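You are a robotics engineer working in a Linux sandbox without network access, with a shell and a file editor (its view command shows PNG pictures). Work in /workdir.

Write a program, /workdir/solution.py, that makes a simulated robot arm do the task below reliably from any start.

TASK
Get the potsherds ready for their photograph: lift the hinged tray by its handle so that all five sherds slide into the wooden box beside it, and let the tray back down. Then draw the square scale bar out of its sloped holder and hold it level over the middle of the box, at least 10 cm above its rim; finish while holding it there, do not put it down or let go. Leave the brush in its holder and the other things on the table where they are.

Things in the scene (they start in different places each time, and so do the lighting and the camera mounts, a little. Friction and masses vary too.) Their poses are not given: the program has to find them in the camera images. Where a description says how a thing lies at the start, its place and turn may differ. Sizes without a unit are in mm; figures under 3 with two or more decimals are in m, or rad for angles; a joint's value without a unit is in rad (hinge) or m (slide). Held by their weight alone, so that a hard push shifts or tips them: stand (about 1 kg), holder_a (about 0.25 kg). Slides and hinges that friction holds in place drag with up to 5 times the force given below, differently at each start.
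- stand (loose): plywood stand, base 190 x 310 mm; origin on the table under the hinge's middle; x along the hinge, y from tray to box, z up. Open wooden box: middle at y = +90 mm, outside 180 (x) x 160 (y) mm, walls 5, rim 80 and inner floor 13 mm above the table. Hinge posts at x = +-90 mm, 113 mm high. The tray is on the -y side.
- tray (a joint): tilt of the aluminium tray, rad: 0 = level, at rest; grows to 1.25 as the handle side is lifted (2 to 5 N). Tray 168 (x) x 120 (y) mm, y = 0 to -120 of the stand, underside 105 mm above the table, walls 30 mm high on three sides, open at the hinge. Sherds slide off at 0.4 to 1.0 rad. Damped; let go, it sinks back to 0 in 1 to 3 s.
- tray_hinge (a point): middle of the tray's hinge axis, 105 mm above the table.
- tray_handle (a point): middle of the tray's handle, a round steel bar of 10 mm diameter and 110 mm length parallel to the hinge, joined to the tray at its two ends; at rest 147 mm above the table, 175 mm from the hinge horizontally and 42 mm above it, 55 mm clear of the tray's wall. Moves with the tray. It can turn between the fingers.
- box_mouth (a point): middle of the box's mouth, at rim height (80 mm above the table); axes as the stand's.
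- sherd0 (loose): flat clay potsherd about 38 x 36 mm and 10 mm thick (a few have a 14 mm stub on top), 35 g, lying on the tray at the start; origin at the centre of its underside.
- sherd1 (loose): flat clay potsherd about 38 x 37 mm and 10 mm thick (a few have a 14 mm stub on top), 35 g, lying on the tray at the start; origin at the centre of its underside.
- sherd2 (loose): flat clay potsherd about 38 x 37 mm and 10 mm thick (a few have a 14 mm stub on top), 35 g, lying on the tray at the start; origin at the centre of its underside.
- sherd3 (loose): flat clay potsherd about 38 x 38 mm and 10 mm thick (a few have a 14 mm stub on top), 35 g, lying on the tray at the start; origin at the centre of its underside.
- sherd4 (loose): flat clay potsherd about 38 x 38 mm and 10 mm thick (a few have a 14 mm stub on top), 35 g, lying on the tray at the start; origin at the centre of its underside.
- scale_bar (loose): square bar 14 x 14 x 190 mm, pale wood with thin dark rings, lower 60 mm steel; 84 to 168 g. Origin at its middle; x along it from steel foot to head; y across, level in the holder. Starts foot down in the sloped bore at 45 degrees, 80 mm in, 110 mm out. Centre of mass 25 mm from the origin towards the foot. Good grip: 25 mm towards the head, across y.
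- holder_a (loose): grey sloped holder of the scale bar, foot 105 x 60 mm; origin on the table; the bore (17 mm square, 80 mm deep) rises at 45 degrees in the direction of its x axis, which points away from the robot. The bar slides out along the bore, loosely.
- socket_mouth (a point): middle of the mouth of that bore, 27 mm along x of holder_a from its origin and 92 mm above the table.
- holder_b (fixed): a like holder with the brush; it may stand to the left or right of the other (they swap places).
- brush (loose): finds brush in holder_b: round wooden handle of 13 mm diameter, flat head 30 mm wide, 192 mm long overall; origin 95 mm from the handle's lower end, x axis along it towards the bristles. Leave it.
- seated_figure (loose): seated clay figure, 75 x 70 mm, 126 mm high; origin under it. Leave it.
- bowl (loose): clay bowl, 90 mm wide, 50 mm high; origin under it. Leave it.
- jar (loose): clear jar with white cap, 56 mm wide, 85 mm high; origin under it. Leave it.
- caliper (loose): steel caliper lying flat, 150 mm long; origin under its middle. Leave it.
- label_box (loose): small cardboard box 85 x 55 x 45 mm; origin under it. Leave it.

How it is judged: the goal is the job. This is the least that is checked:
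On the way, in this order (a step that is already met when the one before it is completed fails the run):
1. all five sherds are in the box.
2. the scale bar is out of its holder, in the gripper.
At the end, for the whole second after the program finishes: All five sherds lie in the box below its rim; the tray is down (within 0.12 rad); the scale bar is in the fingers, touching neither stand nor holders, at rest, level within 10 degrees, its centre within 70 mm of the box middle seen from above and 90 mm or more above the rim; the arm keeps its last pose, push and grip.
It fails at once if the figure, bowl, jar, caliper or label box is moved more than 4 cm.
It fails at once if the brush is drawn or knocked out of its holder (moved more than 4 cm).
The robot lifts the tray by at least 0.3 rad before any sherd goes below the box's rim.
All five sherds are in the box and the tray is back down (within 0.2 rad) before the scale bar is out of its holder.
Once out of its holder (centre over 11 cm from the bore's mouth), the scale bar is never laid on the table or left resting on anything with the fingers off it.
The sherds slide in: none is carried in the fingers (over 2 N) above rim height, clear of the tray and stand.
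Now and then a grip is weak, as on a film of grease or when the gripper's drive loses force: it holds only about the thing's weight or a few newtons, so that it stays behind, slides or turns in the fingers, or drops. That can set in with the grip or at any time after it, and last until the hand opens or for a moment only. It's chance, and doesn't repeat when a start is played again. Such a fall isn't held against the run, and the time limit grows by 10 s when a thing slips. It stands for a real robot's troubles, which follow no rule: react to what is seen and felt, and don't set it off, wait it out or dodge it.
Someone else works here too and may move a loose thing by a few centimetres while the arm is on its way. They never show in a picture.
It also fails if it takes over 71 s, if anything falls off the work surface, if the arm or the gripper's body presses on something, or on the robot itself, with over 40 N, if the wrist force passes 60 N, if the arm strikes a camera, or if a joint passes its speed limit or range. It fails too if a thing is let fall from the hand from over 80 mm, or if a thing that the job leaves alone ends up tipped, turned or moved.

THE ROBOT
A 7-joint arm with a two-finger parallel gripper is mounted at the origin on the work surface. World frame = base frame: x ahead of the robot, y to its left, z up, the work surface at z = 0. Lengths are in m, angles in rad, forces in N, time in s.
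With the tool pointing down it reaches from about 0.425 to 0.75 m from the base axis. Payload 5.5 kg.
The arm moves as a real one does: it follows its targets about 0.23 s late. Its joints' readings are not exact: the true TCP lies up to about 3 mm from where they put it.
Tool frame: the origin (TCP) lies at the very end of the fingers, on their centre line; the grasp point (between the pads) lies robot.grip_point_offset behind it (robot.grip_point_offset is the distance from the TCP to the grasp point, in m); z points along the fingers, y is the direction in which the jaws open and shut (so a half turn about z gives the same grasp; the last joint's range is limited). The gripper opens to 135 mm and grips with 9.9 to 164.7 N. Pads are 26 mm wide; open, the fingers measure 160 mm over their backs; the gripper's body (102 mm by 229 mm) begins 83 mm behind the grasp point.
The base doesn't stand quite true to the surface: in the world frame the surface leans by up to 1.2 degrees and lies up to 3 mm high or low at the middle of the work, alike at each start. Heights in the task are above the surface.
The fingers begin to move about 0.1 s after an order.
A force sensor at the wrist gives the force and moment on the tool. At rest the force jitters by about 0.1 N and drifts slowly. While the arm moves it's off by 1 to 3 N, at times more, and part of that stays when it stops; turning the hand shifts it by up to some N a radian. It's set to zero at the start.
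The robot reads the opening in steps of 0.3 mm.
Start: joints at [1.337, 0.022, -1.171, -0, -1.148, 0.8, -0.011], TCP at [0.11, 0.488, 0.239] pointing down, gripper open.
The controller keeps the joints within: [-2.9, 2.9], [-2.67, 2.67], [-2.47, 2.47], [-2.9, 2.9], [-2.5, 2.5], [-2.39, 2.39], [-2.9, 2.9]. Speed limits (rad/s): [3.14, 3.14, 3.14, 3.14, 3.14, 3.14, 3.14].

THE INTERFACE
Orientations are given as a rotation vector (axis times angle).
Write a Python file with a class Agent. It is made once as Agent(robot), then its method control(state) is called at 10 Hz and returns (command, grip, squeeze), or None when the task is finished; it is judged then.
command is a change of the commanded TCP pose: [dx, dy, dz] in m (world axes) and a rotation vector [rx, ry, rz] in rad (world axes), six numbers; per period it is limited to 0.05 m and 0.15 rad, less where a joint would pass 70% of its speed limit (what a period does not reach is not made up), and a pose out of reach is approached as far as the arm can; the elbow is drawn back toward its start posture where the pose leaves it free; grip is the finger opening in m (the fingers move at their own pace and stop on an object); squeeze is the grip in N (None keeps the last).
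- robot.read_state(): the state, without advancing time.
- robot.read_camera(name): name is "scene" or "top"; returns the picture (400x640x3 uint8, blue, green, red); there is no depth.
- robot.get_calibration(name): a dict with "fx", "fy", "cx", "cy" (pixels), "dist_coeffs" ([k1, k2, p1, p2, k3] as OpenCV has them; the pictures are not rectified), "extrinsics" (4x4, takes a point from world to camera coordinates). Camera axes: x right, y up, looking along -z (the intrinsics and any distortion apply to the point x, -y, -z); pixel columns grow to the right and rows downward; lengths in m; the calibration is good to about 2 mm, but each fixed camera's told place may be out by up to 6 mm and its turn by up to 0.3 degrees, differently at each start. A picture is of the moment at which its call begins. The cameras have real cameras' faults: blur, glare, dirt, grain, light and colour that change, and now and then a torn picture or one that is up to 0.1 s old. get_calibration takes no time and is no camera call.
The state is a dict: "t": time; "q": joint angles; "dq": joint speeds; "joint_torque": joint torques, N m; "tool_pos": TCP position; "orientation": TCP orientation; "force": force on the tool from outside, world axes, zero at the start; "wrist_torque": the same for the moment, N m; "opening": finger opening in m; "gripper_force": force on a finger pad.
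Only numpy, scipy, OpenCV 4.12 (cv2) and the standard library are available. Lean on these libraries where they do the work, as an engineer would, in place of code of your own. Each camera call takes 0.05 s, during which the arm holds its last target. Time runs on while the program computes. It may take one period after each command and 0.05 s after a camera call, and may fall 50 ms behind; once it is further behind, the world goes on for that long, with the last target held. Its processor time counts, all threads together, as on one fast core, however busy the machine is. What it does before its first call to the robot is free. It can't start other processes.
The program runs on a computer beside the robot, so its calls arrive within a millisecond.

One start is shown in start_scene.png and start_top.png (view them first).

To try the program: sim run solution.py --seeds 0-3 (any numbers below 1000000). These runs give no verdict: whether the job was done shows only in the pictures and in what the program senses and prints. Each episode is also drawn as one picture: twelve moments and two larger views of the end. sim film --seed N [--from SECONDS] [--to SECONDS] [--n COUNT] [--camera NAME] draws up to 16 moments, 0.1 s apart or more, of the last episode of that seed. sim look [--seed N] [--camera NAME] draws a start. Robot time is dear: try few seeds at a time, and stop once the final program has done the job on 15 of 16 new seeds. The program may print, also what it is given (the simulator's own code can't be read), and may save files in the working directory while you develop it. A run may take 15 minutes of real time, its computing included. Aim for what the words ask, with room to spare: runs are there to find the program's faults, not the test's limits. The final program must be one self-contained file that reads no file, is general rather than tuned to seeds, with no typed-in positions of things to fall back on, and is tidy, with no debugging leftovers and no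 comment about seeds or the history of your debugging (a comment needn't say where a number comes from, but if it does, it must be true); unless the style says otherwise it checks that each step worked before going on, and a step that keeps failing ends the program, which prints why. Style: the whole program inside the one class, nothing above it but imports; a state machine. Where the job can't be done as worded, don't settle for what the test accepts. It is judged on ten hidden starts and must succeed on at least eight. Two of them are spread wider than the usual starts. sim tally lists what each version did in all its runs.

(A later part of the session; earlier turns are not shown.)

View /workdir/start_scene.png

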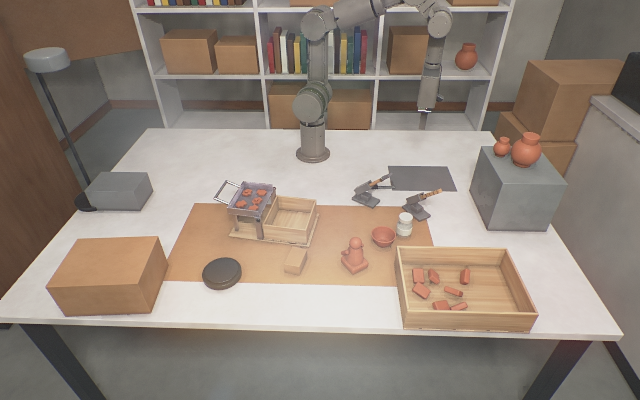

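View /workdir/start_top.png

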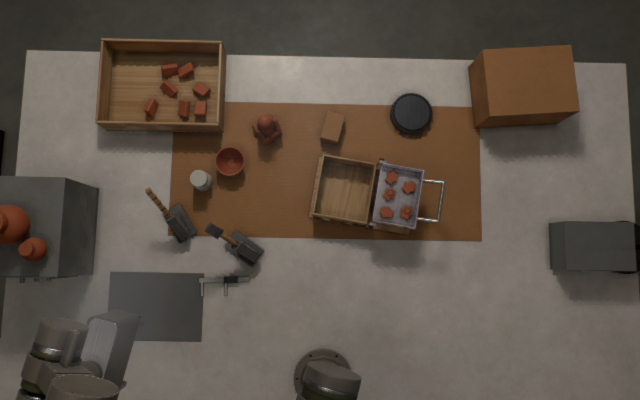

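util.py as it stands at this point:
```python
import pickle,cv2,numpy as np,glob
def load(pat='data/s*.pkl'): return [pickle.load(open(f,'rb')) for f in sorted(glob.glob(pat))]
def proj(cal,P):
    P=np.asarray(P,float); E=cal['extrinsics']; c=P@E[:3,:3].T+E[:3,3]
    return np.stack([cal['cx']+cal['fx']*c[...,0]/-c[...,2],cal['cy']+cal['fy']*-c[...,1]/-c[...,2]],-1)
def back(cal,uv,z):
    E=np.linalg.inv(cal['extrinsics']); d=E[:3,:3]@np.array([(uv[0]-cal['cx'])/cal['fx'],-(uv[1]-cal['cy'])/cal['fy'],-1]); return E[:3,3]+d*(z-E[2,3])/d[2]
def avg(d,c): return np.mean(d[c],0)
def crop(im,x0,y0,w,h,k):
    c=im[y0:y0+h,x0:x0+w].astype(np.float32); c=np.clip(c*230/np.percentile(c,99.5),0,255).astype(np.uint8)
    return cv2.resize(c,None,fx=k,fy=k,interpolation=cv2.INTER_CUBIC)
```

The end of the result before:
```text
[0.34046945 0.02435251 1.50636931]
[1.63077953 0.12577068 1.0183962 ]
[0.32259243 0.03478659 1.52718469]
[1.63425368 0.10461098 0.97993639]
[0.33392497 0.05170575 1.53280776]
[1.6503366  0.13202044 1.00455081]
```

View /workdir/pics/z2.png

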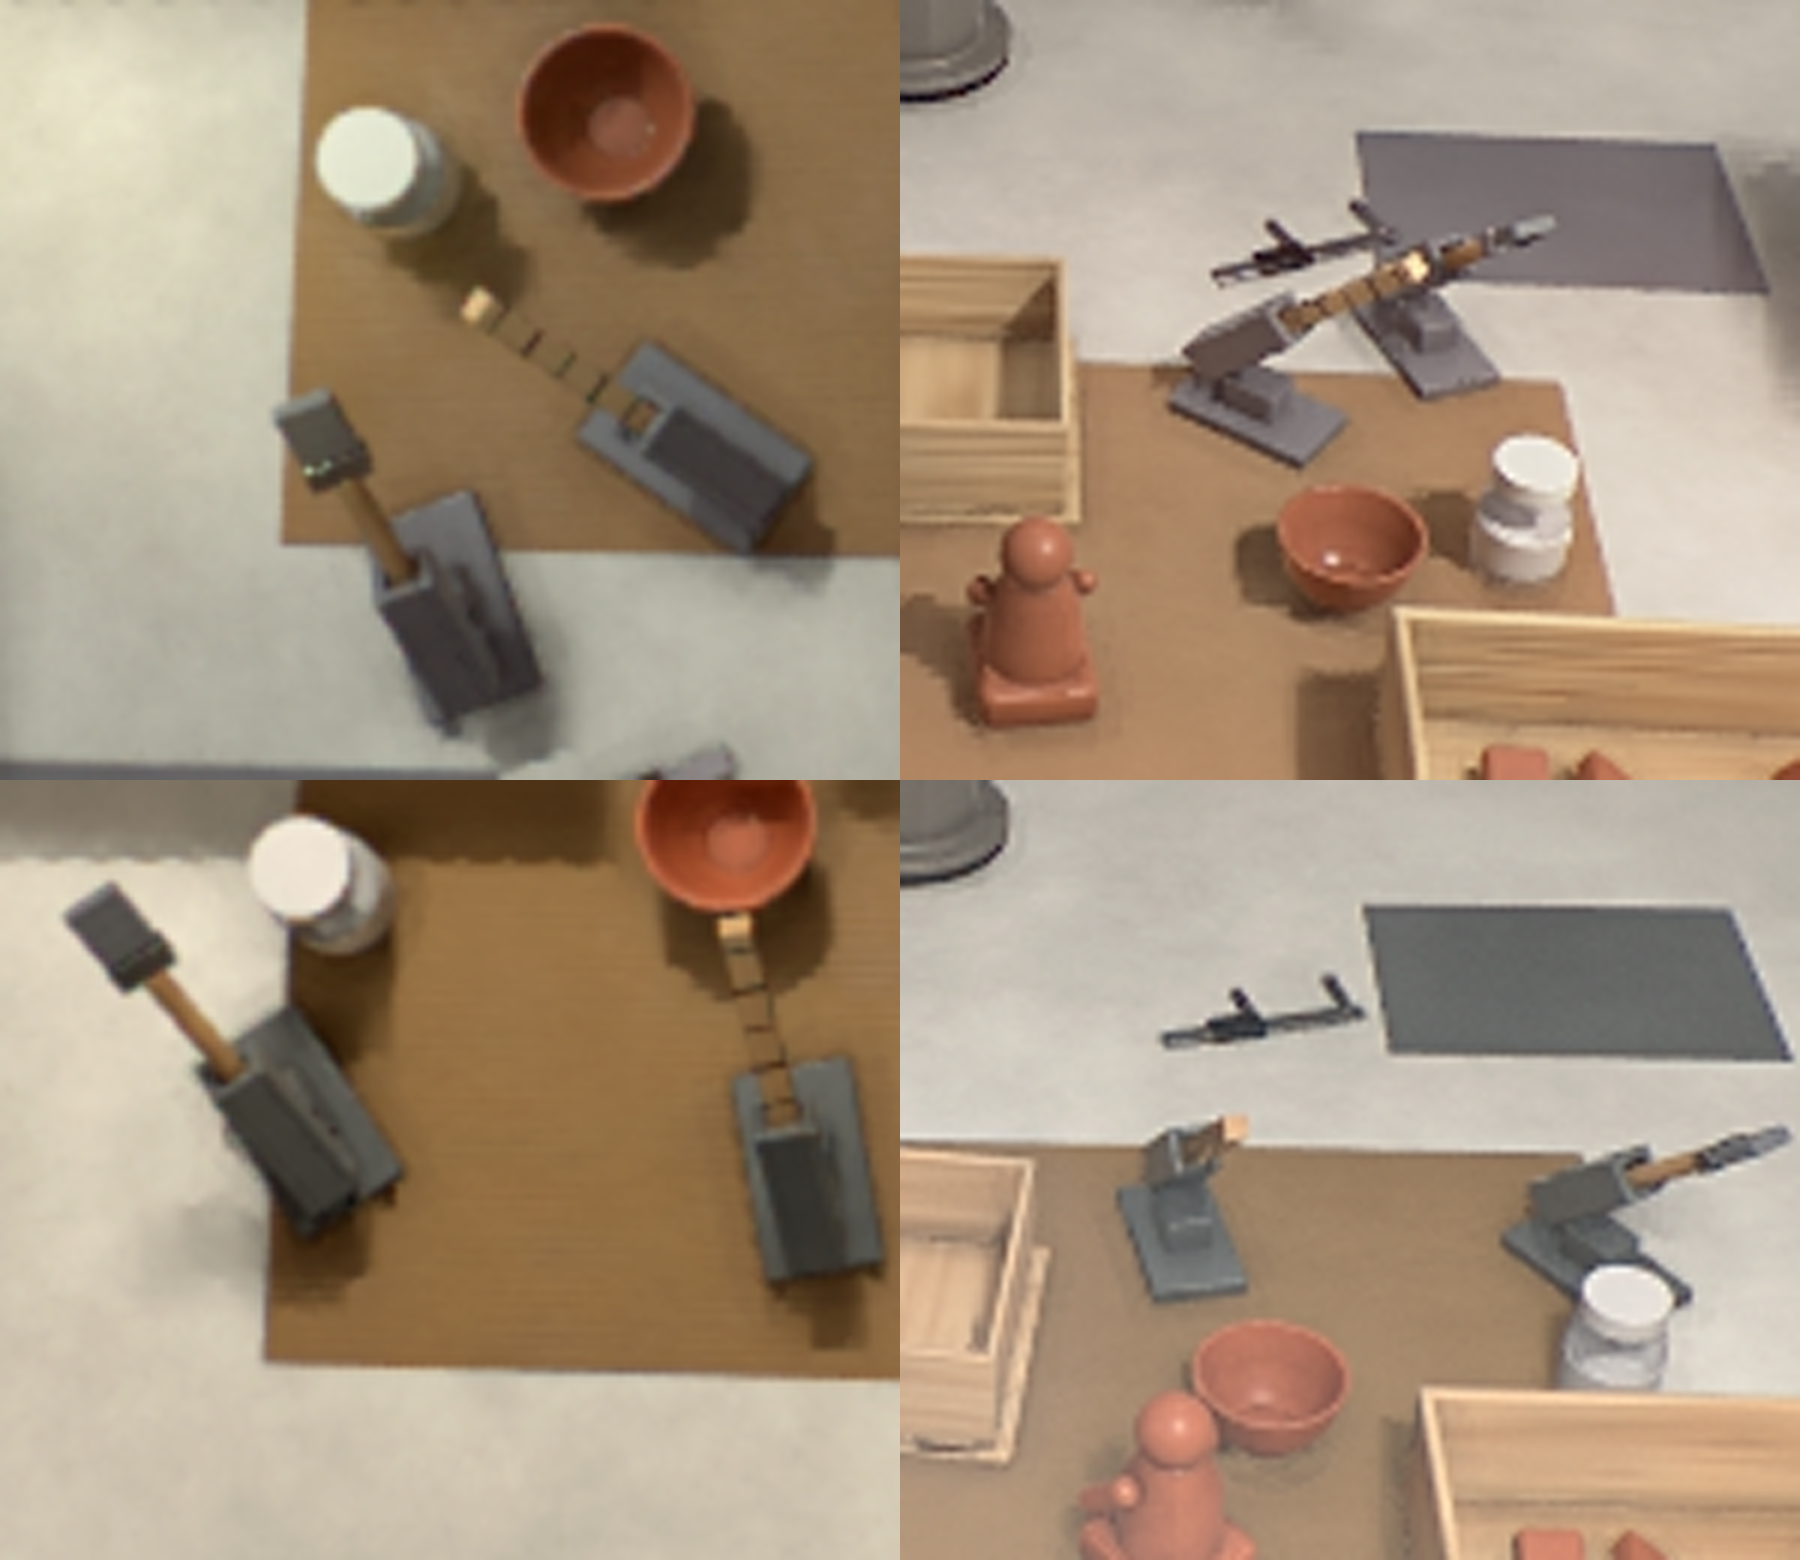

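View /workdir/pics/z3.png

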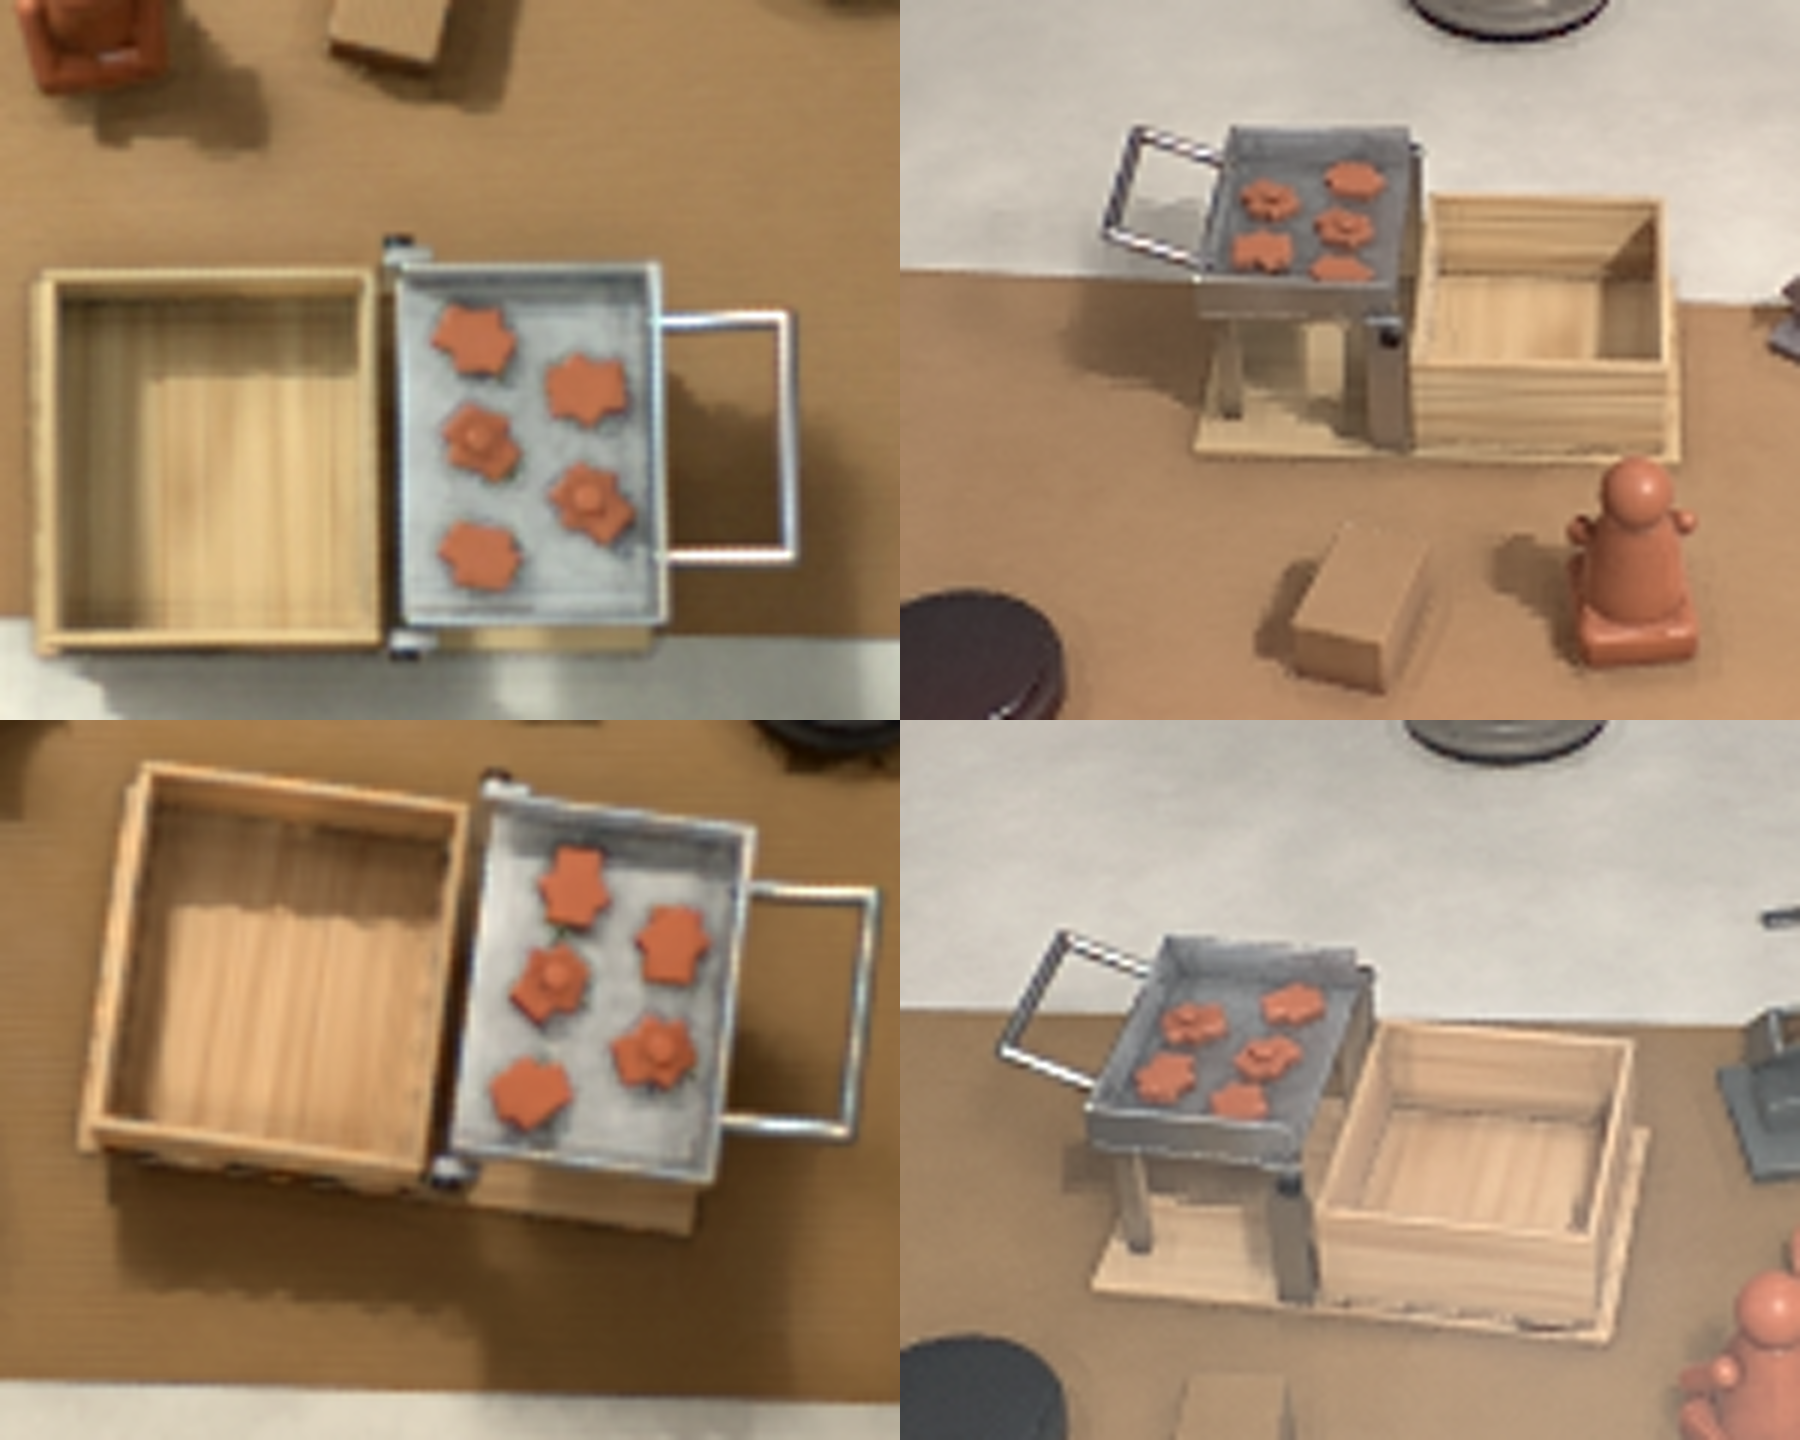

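```bash
cd /workdir; python3 - <<'E'
from util import *
D=load(); d=D[9]; k=2
im=cv2.resize(avg(d,'top').astype(np.uint8),None,fx=k,fy=k)
for x in np.arange(0,0.91,0.1):
  for y in np.arange(-0.6,0.61,0.1):
    u=(proj(d['top_cal'],[x,y,0])+.5)*k; cv2.circle(im,tuple(u.astype(int)),2,(255,0,0),-1)
    cv2.putText(im,'%d,%d'%(round(x*10),round(y*10)),tuple(u.astype(int)),0,0.35,(255,0,0))
cv2.imwrite('pics/g.png',im)
E
```

View /workdir/pics/g.png

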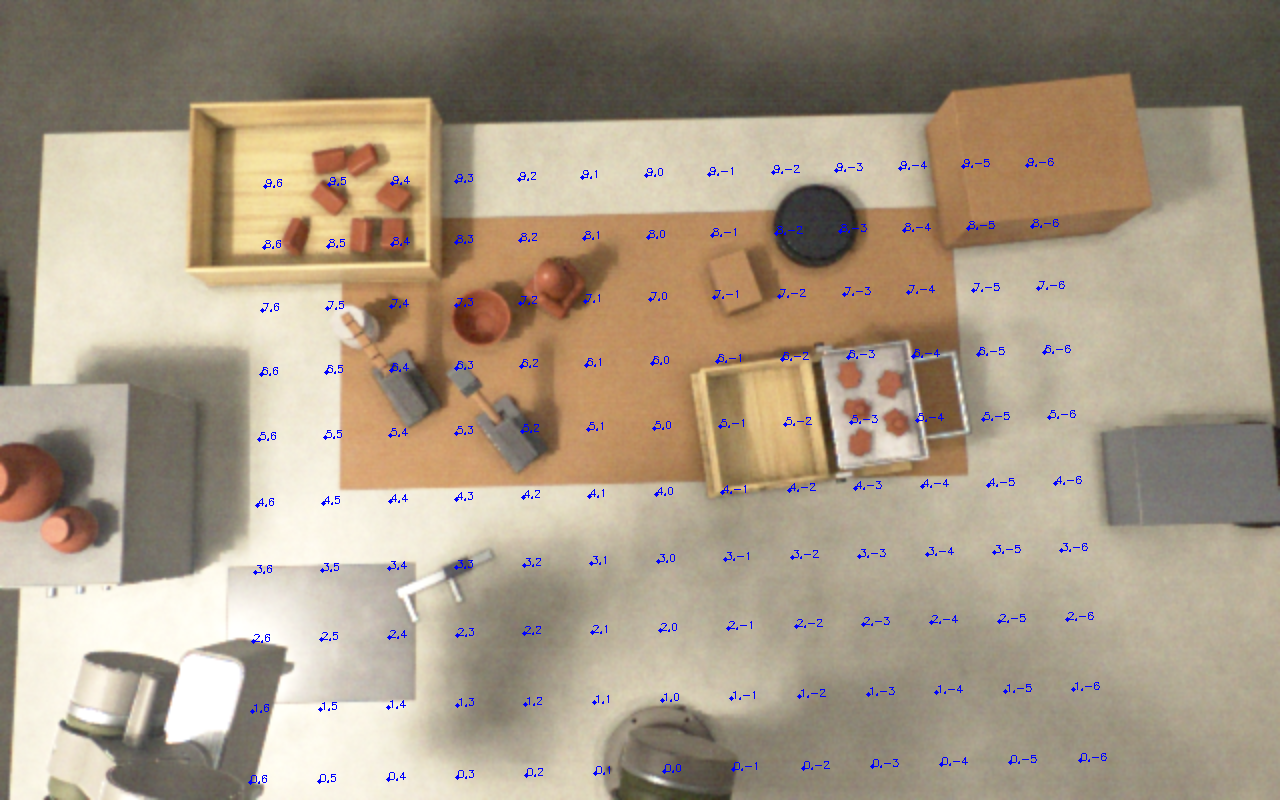

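```bash
cd /workdir; cat > probe.py <<'E'
import numpy as np, cv2, pickle
from scipy.spatial.transform import Rotation as Ro
def down(yaw,tilt=0,roll=0):
    return Ro.from_euler('z',yaw)*Ro.from_euler('y',-tilt)*Ro.from_euler('x',roll)*Ro.from_matrix([[-1,0,0],[0,1,0],[0,0,-1]])
class Agent:
    def __init__(s, robot):
        s.r=robot; s.g=s.run(); s.log=[]; s.p=None; s.grip=0.135; s.pics=[]
    def control(s, st):
        s.st=st
        if s.p is None: s.p=st['tool_pos'].copy(); s.R=Ro.from_rotvec(st['orientation'])
        try: p,R=next(s.g)
        except StopIteration:
            pickle.dump((s.log,s.pics,{c:s.r.get_calibration(c) for c in('top','scene')}),open('/workdir/data/probe.pkl','wb')); return None
        c=np.r_[p-s.p,(R*s.R.inv()).as_rotvec()]; s.p,s.R=p,R
        s.log.append(dict(st,cp=p,cR=R.as_rotvec(),cg=s.grip))
        return c,s.grip,30
    def move(s,p,R,v=0.3,w=1.0):
        p=np.array(p,float);p0,R0=s.p,s.R; rv=(R*R0.inv()).as_rotvec()
        n=int(max(np.linalg.norm(p-p0)/v,np.linalg.norm(rv)/w,0.3)*15)+1
        for i in range(1,n+1):
            u=i/n;u=u*u*(3-2*u); yield p0+u*(p-p0),Ro.from_rotvec(rv*u)*R0
    def wait(s,n):
        for i in range(n): yield s.p,s.R
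    def pic(s): s.pics.append((s.st,s.r.read_camera('top'),s.r.read_camera('scene')))
    def run(s):
        yield from s.wait(3)
        s.grip=0.0
        yield from s.wait(15)
        for x,y,yaw in[(0.36,0.47,0.9),(0.46,0.04,0),(0.66,0.0,0),(0.3,-0.42,-0.9)]:
            yield from s.move([x,y,0.26],down(yaw))
            yield from s.move([x,y,0.016],down(yaw)); yield from s.wait(6)
            f0=s.st['force'].copy()
            while s.st['force'][2]-f0[2]<3 and s.p[2]>-0.015: yield s.p-[0,0,0.0008],s.R
            print('touch',s.st['t'],s.st['tool_pos'],s.p,s.st['force']-f0)
            yield from s.move([x,y,0.26],down(yaw))
        s.grip=0.05
        for p,R in[([0.5,-0.35,0.25],down(0)),([0.5,-0.15,0.27],down(0,0,0.5)),([0.5,-0.1,0.27],down(1.57,-0.5)),([0.5,0.1,0.27],down(0.3,0.78)),([0.45,0.1,0.22],down(0.3,0.78)),([0.55,0.1,0.25],down(0,-0.78)),([0.55,0.1,0.25],down(0))]:
            yield from s.move(p,R); yield from s.wait(7); s.pic()
            print(s.st['t'],s.st['q'].round(2),(s.st['tool_pos']-s.p).round(4),s.st['force'].round(2),s.st['wrist_torque'].round(3))
E
sim run probe.py --seeds 9; ls pics
```

```text
seed 9: ran (53.3 s)
  peaks (forces smoothed over 0.04 s; joint_speed as a share of its limit): {'wrist_N': 22.12, 'joint_speed': 0.65}
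  printed:
    touch 7.8 [ 0.36025346  0.47025258 -0.00370297] [ 0.36    0.47   -0.0064] [-1.69251363 -1.58961665  8.03442552]
    touch 16.3 [ 0.46020121  0.0395483  -0.00438633] [ 0.46    0.04   -0.0072] [-3.24986054  0.26094648 13.71808738]
    touch 23.2 [ 6.59407633e-01  3.01567550e-04 -1.71795396e-03] [ 0.66   0.    -0.004] [-2.00187869 -0.2202028   7.25716635]
    touch 32.9 [ 0.30001292 -0.41976613 -0.01039534] [ 0.3    -0.42   -0.0128] [-1.20154393  2.02637155  9.40840497]
    36.4 [-0.62  0.34 -0.83  0.   -0.97  0.99 -0.62] [-0.0002  0.0001  0.0006] [-0.87 -0.69 -0.17] [ 0.029  0.016 -0.02 ]
    38.3 [-0.71  0.35 -0.88  0.47 -1.07  1.14 -0.48] [ 0.0004 -0.      0.0003] [-0.87 -0.63 -0.63] [-0.813  0.039 -0.03 ]
    41.9 [ 0.3   0.06 -1.22 -0.52 -1.14  0.83 -1.45] [0.0001 0.0003 0.0005] [ 0.15  0.16 -0.09] [0.85  0.001 0.018]
    45.4 [-0.15 -0.95 -2.04  0.32 -1.26  0.08 -0.41] [-0.0007  0.0008 -0.0001] [-0.74 -0.74 -0.17] [-0.34   1.219 -0.015]
    46.7 [-0.26 -1.19 -2.22  0.39 -1.38  0.04 -0.48] [0.0003 0.0003 0.0007] [-0.88 -0.76 -0.09] [-0.337  1.211 -0.012]
    49.9 [ 0.1   1.22  0.01  0.17 -0.29  2.39  0.22] [-0.0135 -0.0011 -0.005 ] [-0.75 -0.71 -0.22] [ 0.017 -1.199 -0.025]
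    51.9 [ 0.17  0.13 -1.05 -0.   -1.1   0.84  0.17] [-0.0138 -0.0009 -0.005 ] [-1.   -0.51 -0.3 ] [ 0.021  0.046 -0.024]
seed 9 drawn, picture: /workdir/pics/film_15_9.png
1 run
all_scene.png
all_top.png
film_15_9.png
g.png
look_1.png
look_2.png
z1.png
z2.png
z3.png
```

View /workdir/pics/film_15_9.png

```bash
cd /workdir; cat > kin.py <<'E'
from util import *
from scipy.spatial.transform import Rotation as Ro
from scipy.optimize import least_squares
AX=np.array([[0,0,1],[0,1,0],[0,-1,0],[0,0,1],[0,-1,0],[0,1,0],[0,0,1]],float)
def fk(q,L,allp=False):
    q=np.atleast_2d(q);R=Ro.identity(len(q));p=np.zeros((len(q),3));ps=[]
    for i in range(7):
        R=R*Ro.from_rotvec(q[:,i:i+1]*AX[i]); p=p+R.apply(L[i]); ps.append(p)
    return (ps,R) if allp else (p,R)
if __name__=='__main__':
    log,pics,cal=pickle.load(open('data/probe.pkl','rb'))
    q=np.array([l['q'] for l in log]);P=np.array([l['tool_pos'] for l in log]);O=Ro.from_rotvec([l['orientation'] for l in log])
    p,R=fk(q,np.zeros((7,3))); e=(R.inv()*O).as_rotvec(); print(e.mean(0),e.std(0))
    r=least_squares(lambda L:np.r_[(fk(q,L.reshape(7,3))[0]-P).ravel(),1e-3*L],np.zeros(21)); print(r.x.reshape(7,3).round(4),np.abs(r.fun).max()); np.save('L.npy',r.x.reshape(7,3))
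    for l in log[:20]: print(round(l['t'],2),l['cg'],l['opening'],l['gripper_force'])
    for l in log:
        if any(abs(l['t']-t)<0.65 for t in(7.8,16.3,23.2,32.9)): print(round(l['t'],2),l['tool_pos'][2].round(4),l['cp'][2].round(4),l['force'].round(1))
    cv2.imwrite('pics/p.png',np.vstack([np.hstack([pics[i][1],pics[i][2]]) for i in (0,2,3,6)]))
E
python3 kin.py
```

View /workdir/pics/p.png

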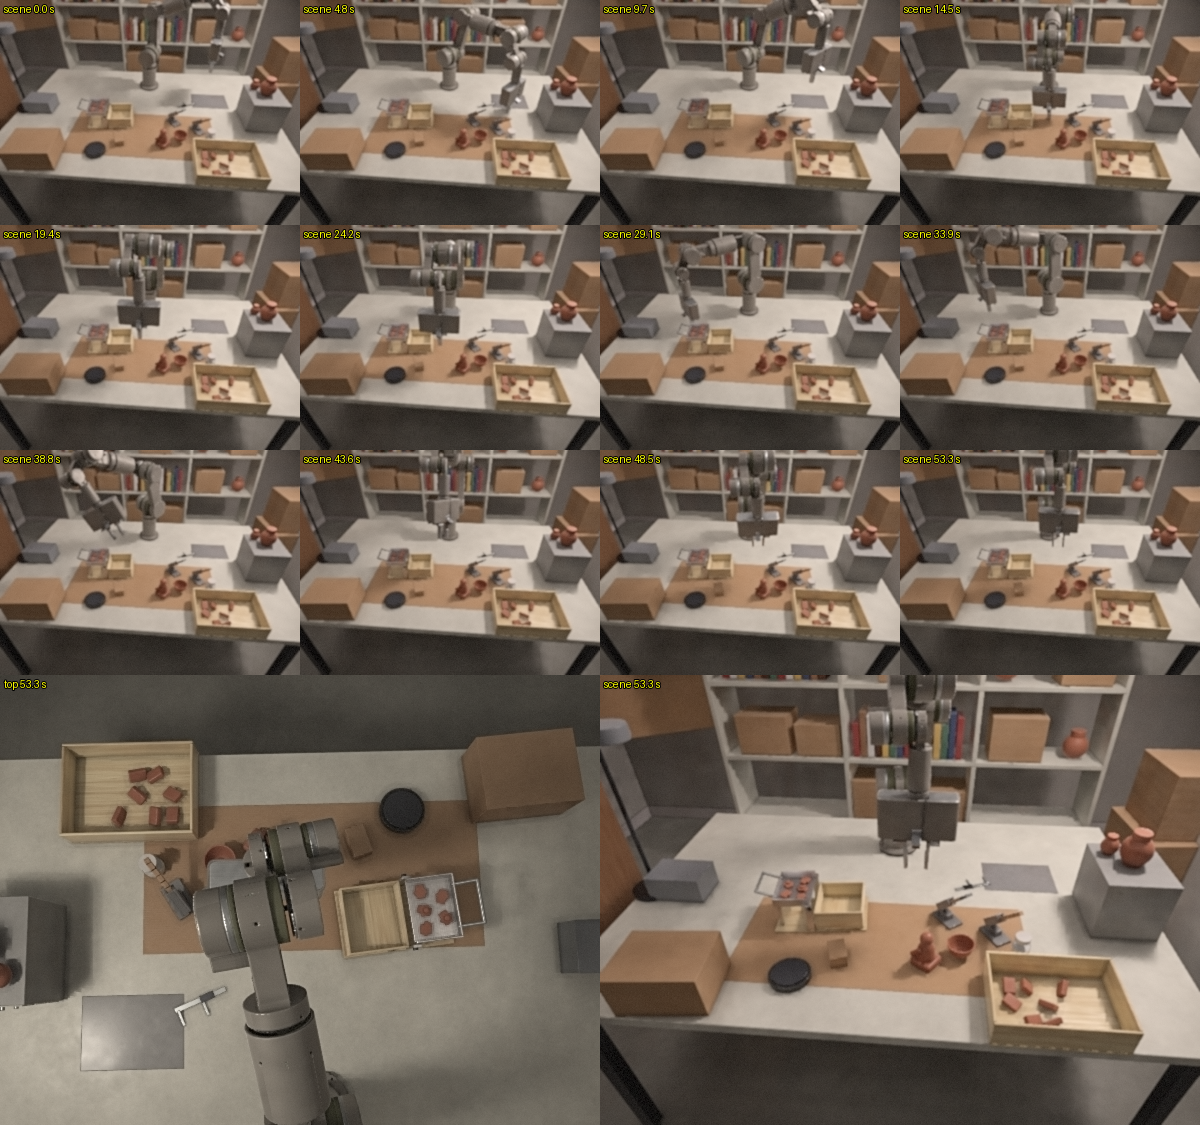

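```text
[ 5.17427925e-18 -3.44048275e-18 -5.75616522e-19] [1.50320912e-16 3.69032061e-16 1.53467149e-16]
[[ 0.      0.0071  0.2785]
 [ 0.      0.0071  0.3138]
 [-0.      0.0071  0.2123]
 [ 0.     -0.0052  0.2123]
 [-0.     -0.0052  0.1367]
 [ 0.     -0.0052  0.2075]
 [-0.      0.      0.2075]] 0.0003138299624238751
0.0 0.135 0.13524 0.0
0.1 0.135 0.13524 0.0
0.2 0.135 0.134918 0.0
0.3 0.0 0.134918 0.0
0.4 0.0 0.134918 0.0
0.5 0.0 0.12236000000000001 0.0
0.6 0.0 0.10336200000000001 0.0
0.7 0.0 0.08307600000000001 0.0
0.8 0.0 0.063112 0.0
0.9 0.0 0.042826 0.0
1.0 0.0 0.02254 0.0
1.1 0.0 0.004508 0.0
1.2 0.0 0.000644 0.0
1.3 0.0 0.000322 0.0
1.4 0.0 0.000322 0.0
1.5 0.0 0.000322 0.0
1.6 0.0 0.000322 0.0
1.7 0.0 0.000322 0.0
1.8 0.0 0.000322 0.0
1.9 0.0 0.000322 0.0
7.2 0.0007 -0.0024 [ 0.  -0.7 -0.2]
7.3 -0.0001 -0.0032 [-0.3 -0.4 -0.1]
7.4 -0.0009 -0.004 [-0.2 -0.5 -0. ]
7.5 -0.0017 -0.0048 [-0.3 -0.6 -0.3]
7.6 -0.0025 -0.0056 [-0.4 -0.4 -0.1]
7.7 -0.0033 -0.0064 [-0.3 -0.4 -0.1]
7.8 -0.0037 -0.0025 [-1.8 -2.   7.8]
7.9 -0.0037 0.0084 [-1.7 -2.   7.9]
8.0 -0.0037 0.0251 [-1.7 -2.1  7.9]
8.1 -0.0037 0.0464 [-2.4 -3.2  3.8]
8.2 0.0021 0.0713 [ 0.8 -1.  -2.7]
8.3 0.0193 0.0985 [-0.1 -1.  -0.6]
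8.4 0.0422 0.1268 [-0.6 -0.4 -1.1]
15.7 -0.0001 -0.0032 [-1.  -0.8 -0.1]
15.8 -0.0009 -0.004 [-1.  -0.8  0.2]
15.9 -0.0017 -0.0048 [-0.8 -0.9 -0.1]
16.0 -0.0025 -0.0056 [-0.9 -0.6  0.2]
16.1 -0.0033 -0.0064 [-0.9 -0.4 -0.2]
16.2 -0.0041 -0.0072 [-1.1 -0.8 -0.1]
16.3 -0.0044 -0.0033 [-4.3 -0.6 13.6]
16.4 -0.0044 0.0076 [-7.  -1.1 21.3]
16.5 -0.0044 0.0243 [-6.9 -1.  21.3]
16.6 -0.0043 0.0458 [-6.  -1.   2.1]
16.7 0.0025 0.0707 [-0.4 -0.5 -2.6]
16.8 0.0197 0.098 [-1.4 -0.8 -0.7]
16.9 0.0419 0.1264 [-1.  -1.  -0.8]
22.6 0.003 0.0 [-0.7 -0.6 -0.1]
22.7 0.0022 -0.0008 [-0.9 -0.8 -0.1]
22.8 0.0014 -0.0016 [-1.1 -0.8 -0. ]
22.9 0.0006 -0.0024 [-1.  -0.5 -0. ]
23.0 -0.0002 -0.0032 [-1.  -0.4  0.1]
23.1 -0.001 -0.004 [-0.9 -0.8  0.4]
23.2 -0.0017 -0.0002 [-2.7 -0.9  7.2]
23.3 -0.0017 0.0106 [-2.7 -0.8  7. ]
23.4 -0.0017 0.0272 [-2.7 -0.5  6.9]
23.5 -0.0016 0.0483 [-3.  -0.8  1.6]
23.6 0.0037 0.073 [-1.2 -0.7 -2.3]
23.7 0.0206 0.0999 [-0.9 -0.2 -1.3]
23.8 0.0436 0.128 [-1.1  0.  -0.9]
32.3 -0.0057 -0.0088 [-1.5 -0.4 -0.2]
32.4 -0.0065 -0.0096 [-1.6 -0.5 -0. ]
32.5 -0.0073 -0.0104 [-1.6 -0.5 -0.1]
32.6 -0.0081 -0.0112 [-1.7 -0.2 -0. ]
32.7 -0.0089 -0.012 [-1.6 -0.2 -0.3]
32.8 -0.0097 -0.0128 [-1.2 -0.6 -0.2]
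32.9 -0.0104 -0.0088 [-2.7  1.5  9.3]
33.0 -0.0104 0.0023 [-2.9  1.7  9.3]
33.1 -0.0104 0.0194 [-3.   1.7  9.4]
33.2 -0.0103 0.0413 [-3.   2.  -0.4]
33.3 -0.003 0.0667 [-1.4 -0.3 -1.3]
33.4 0.0148 0.0946 [-2.2  0.2 -0.7]
33.5 0.0376 0.1236 [-1.7 -1.3 -0.4]
```

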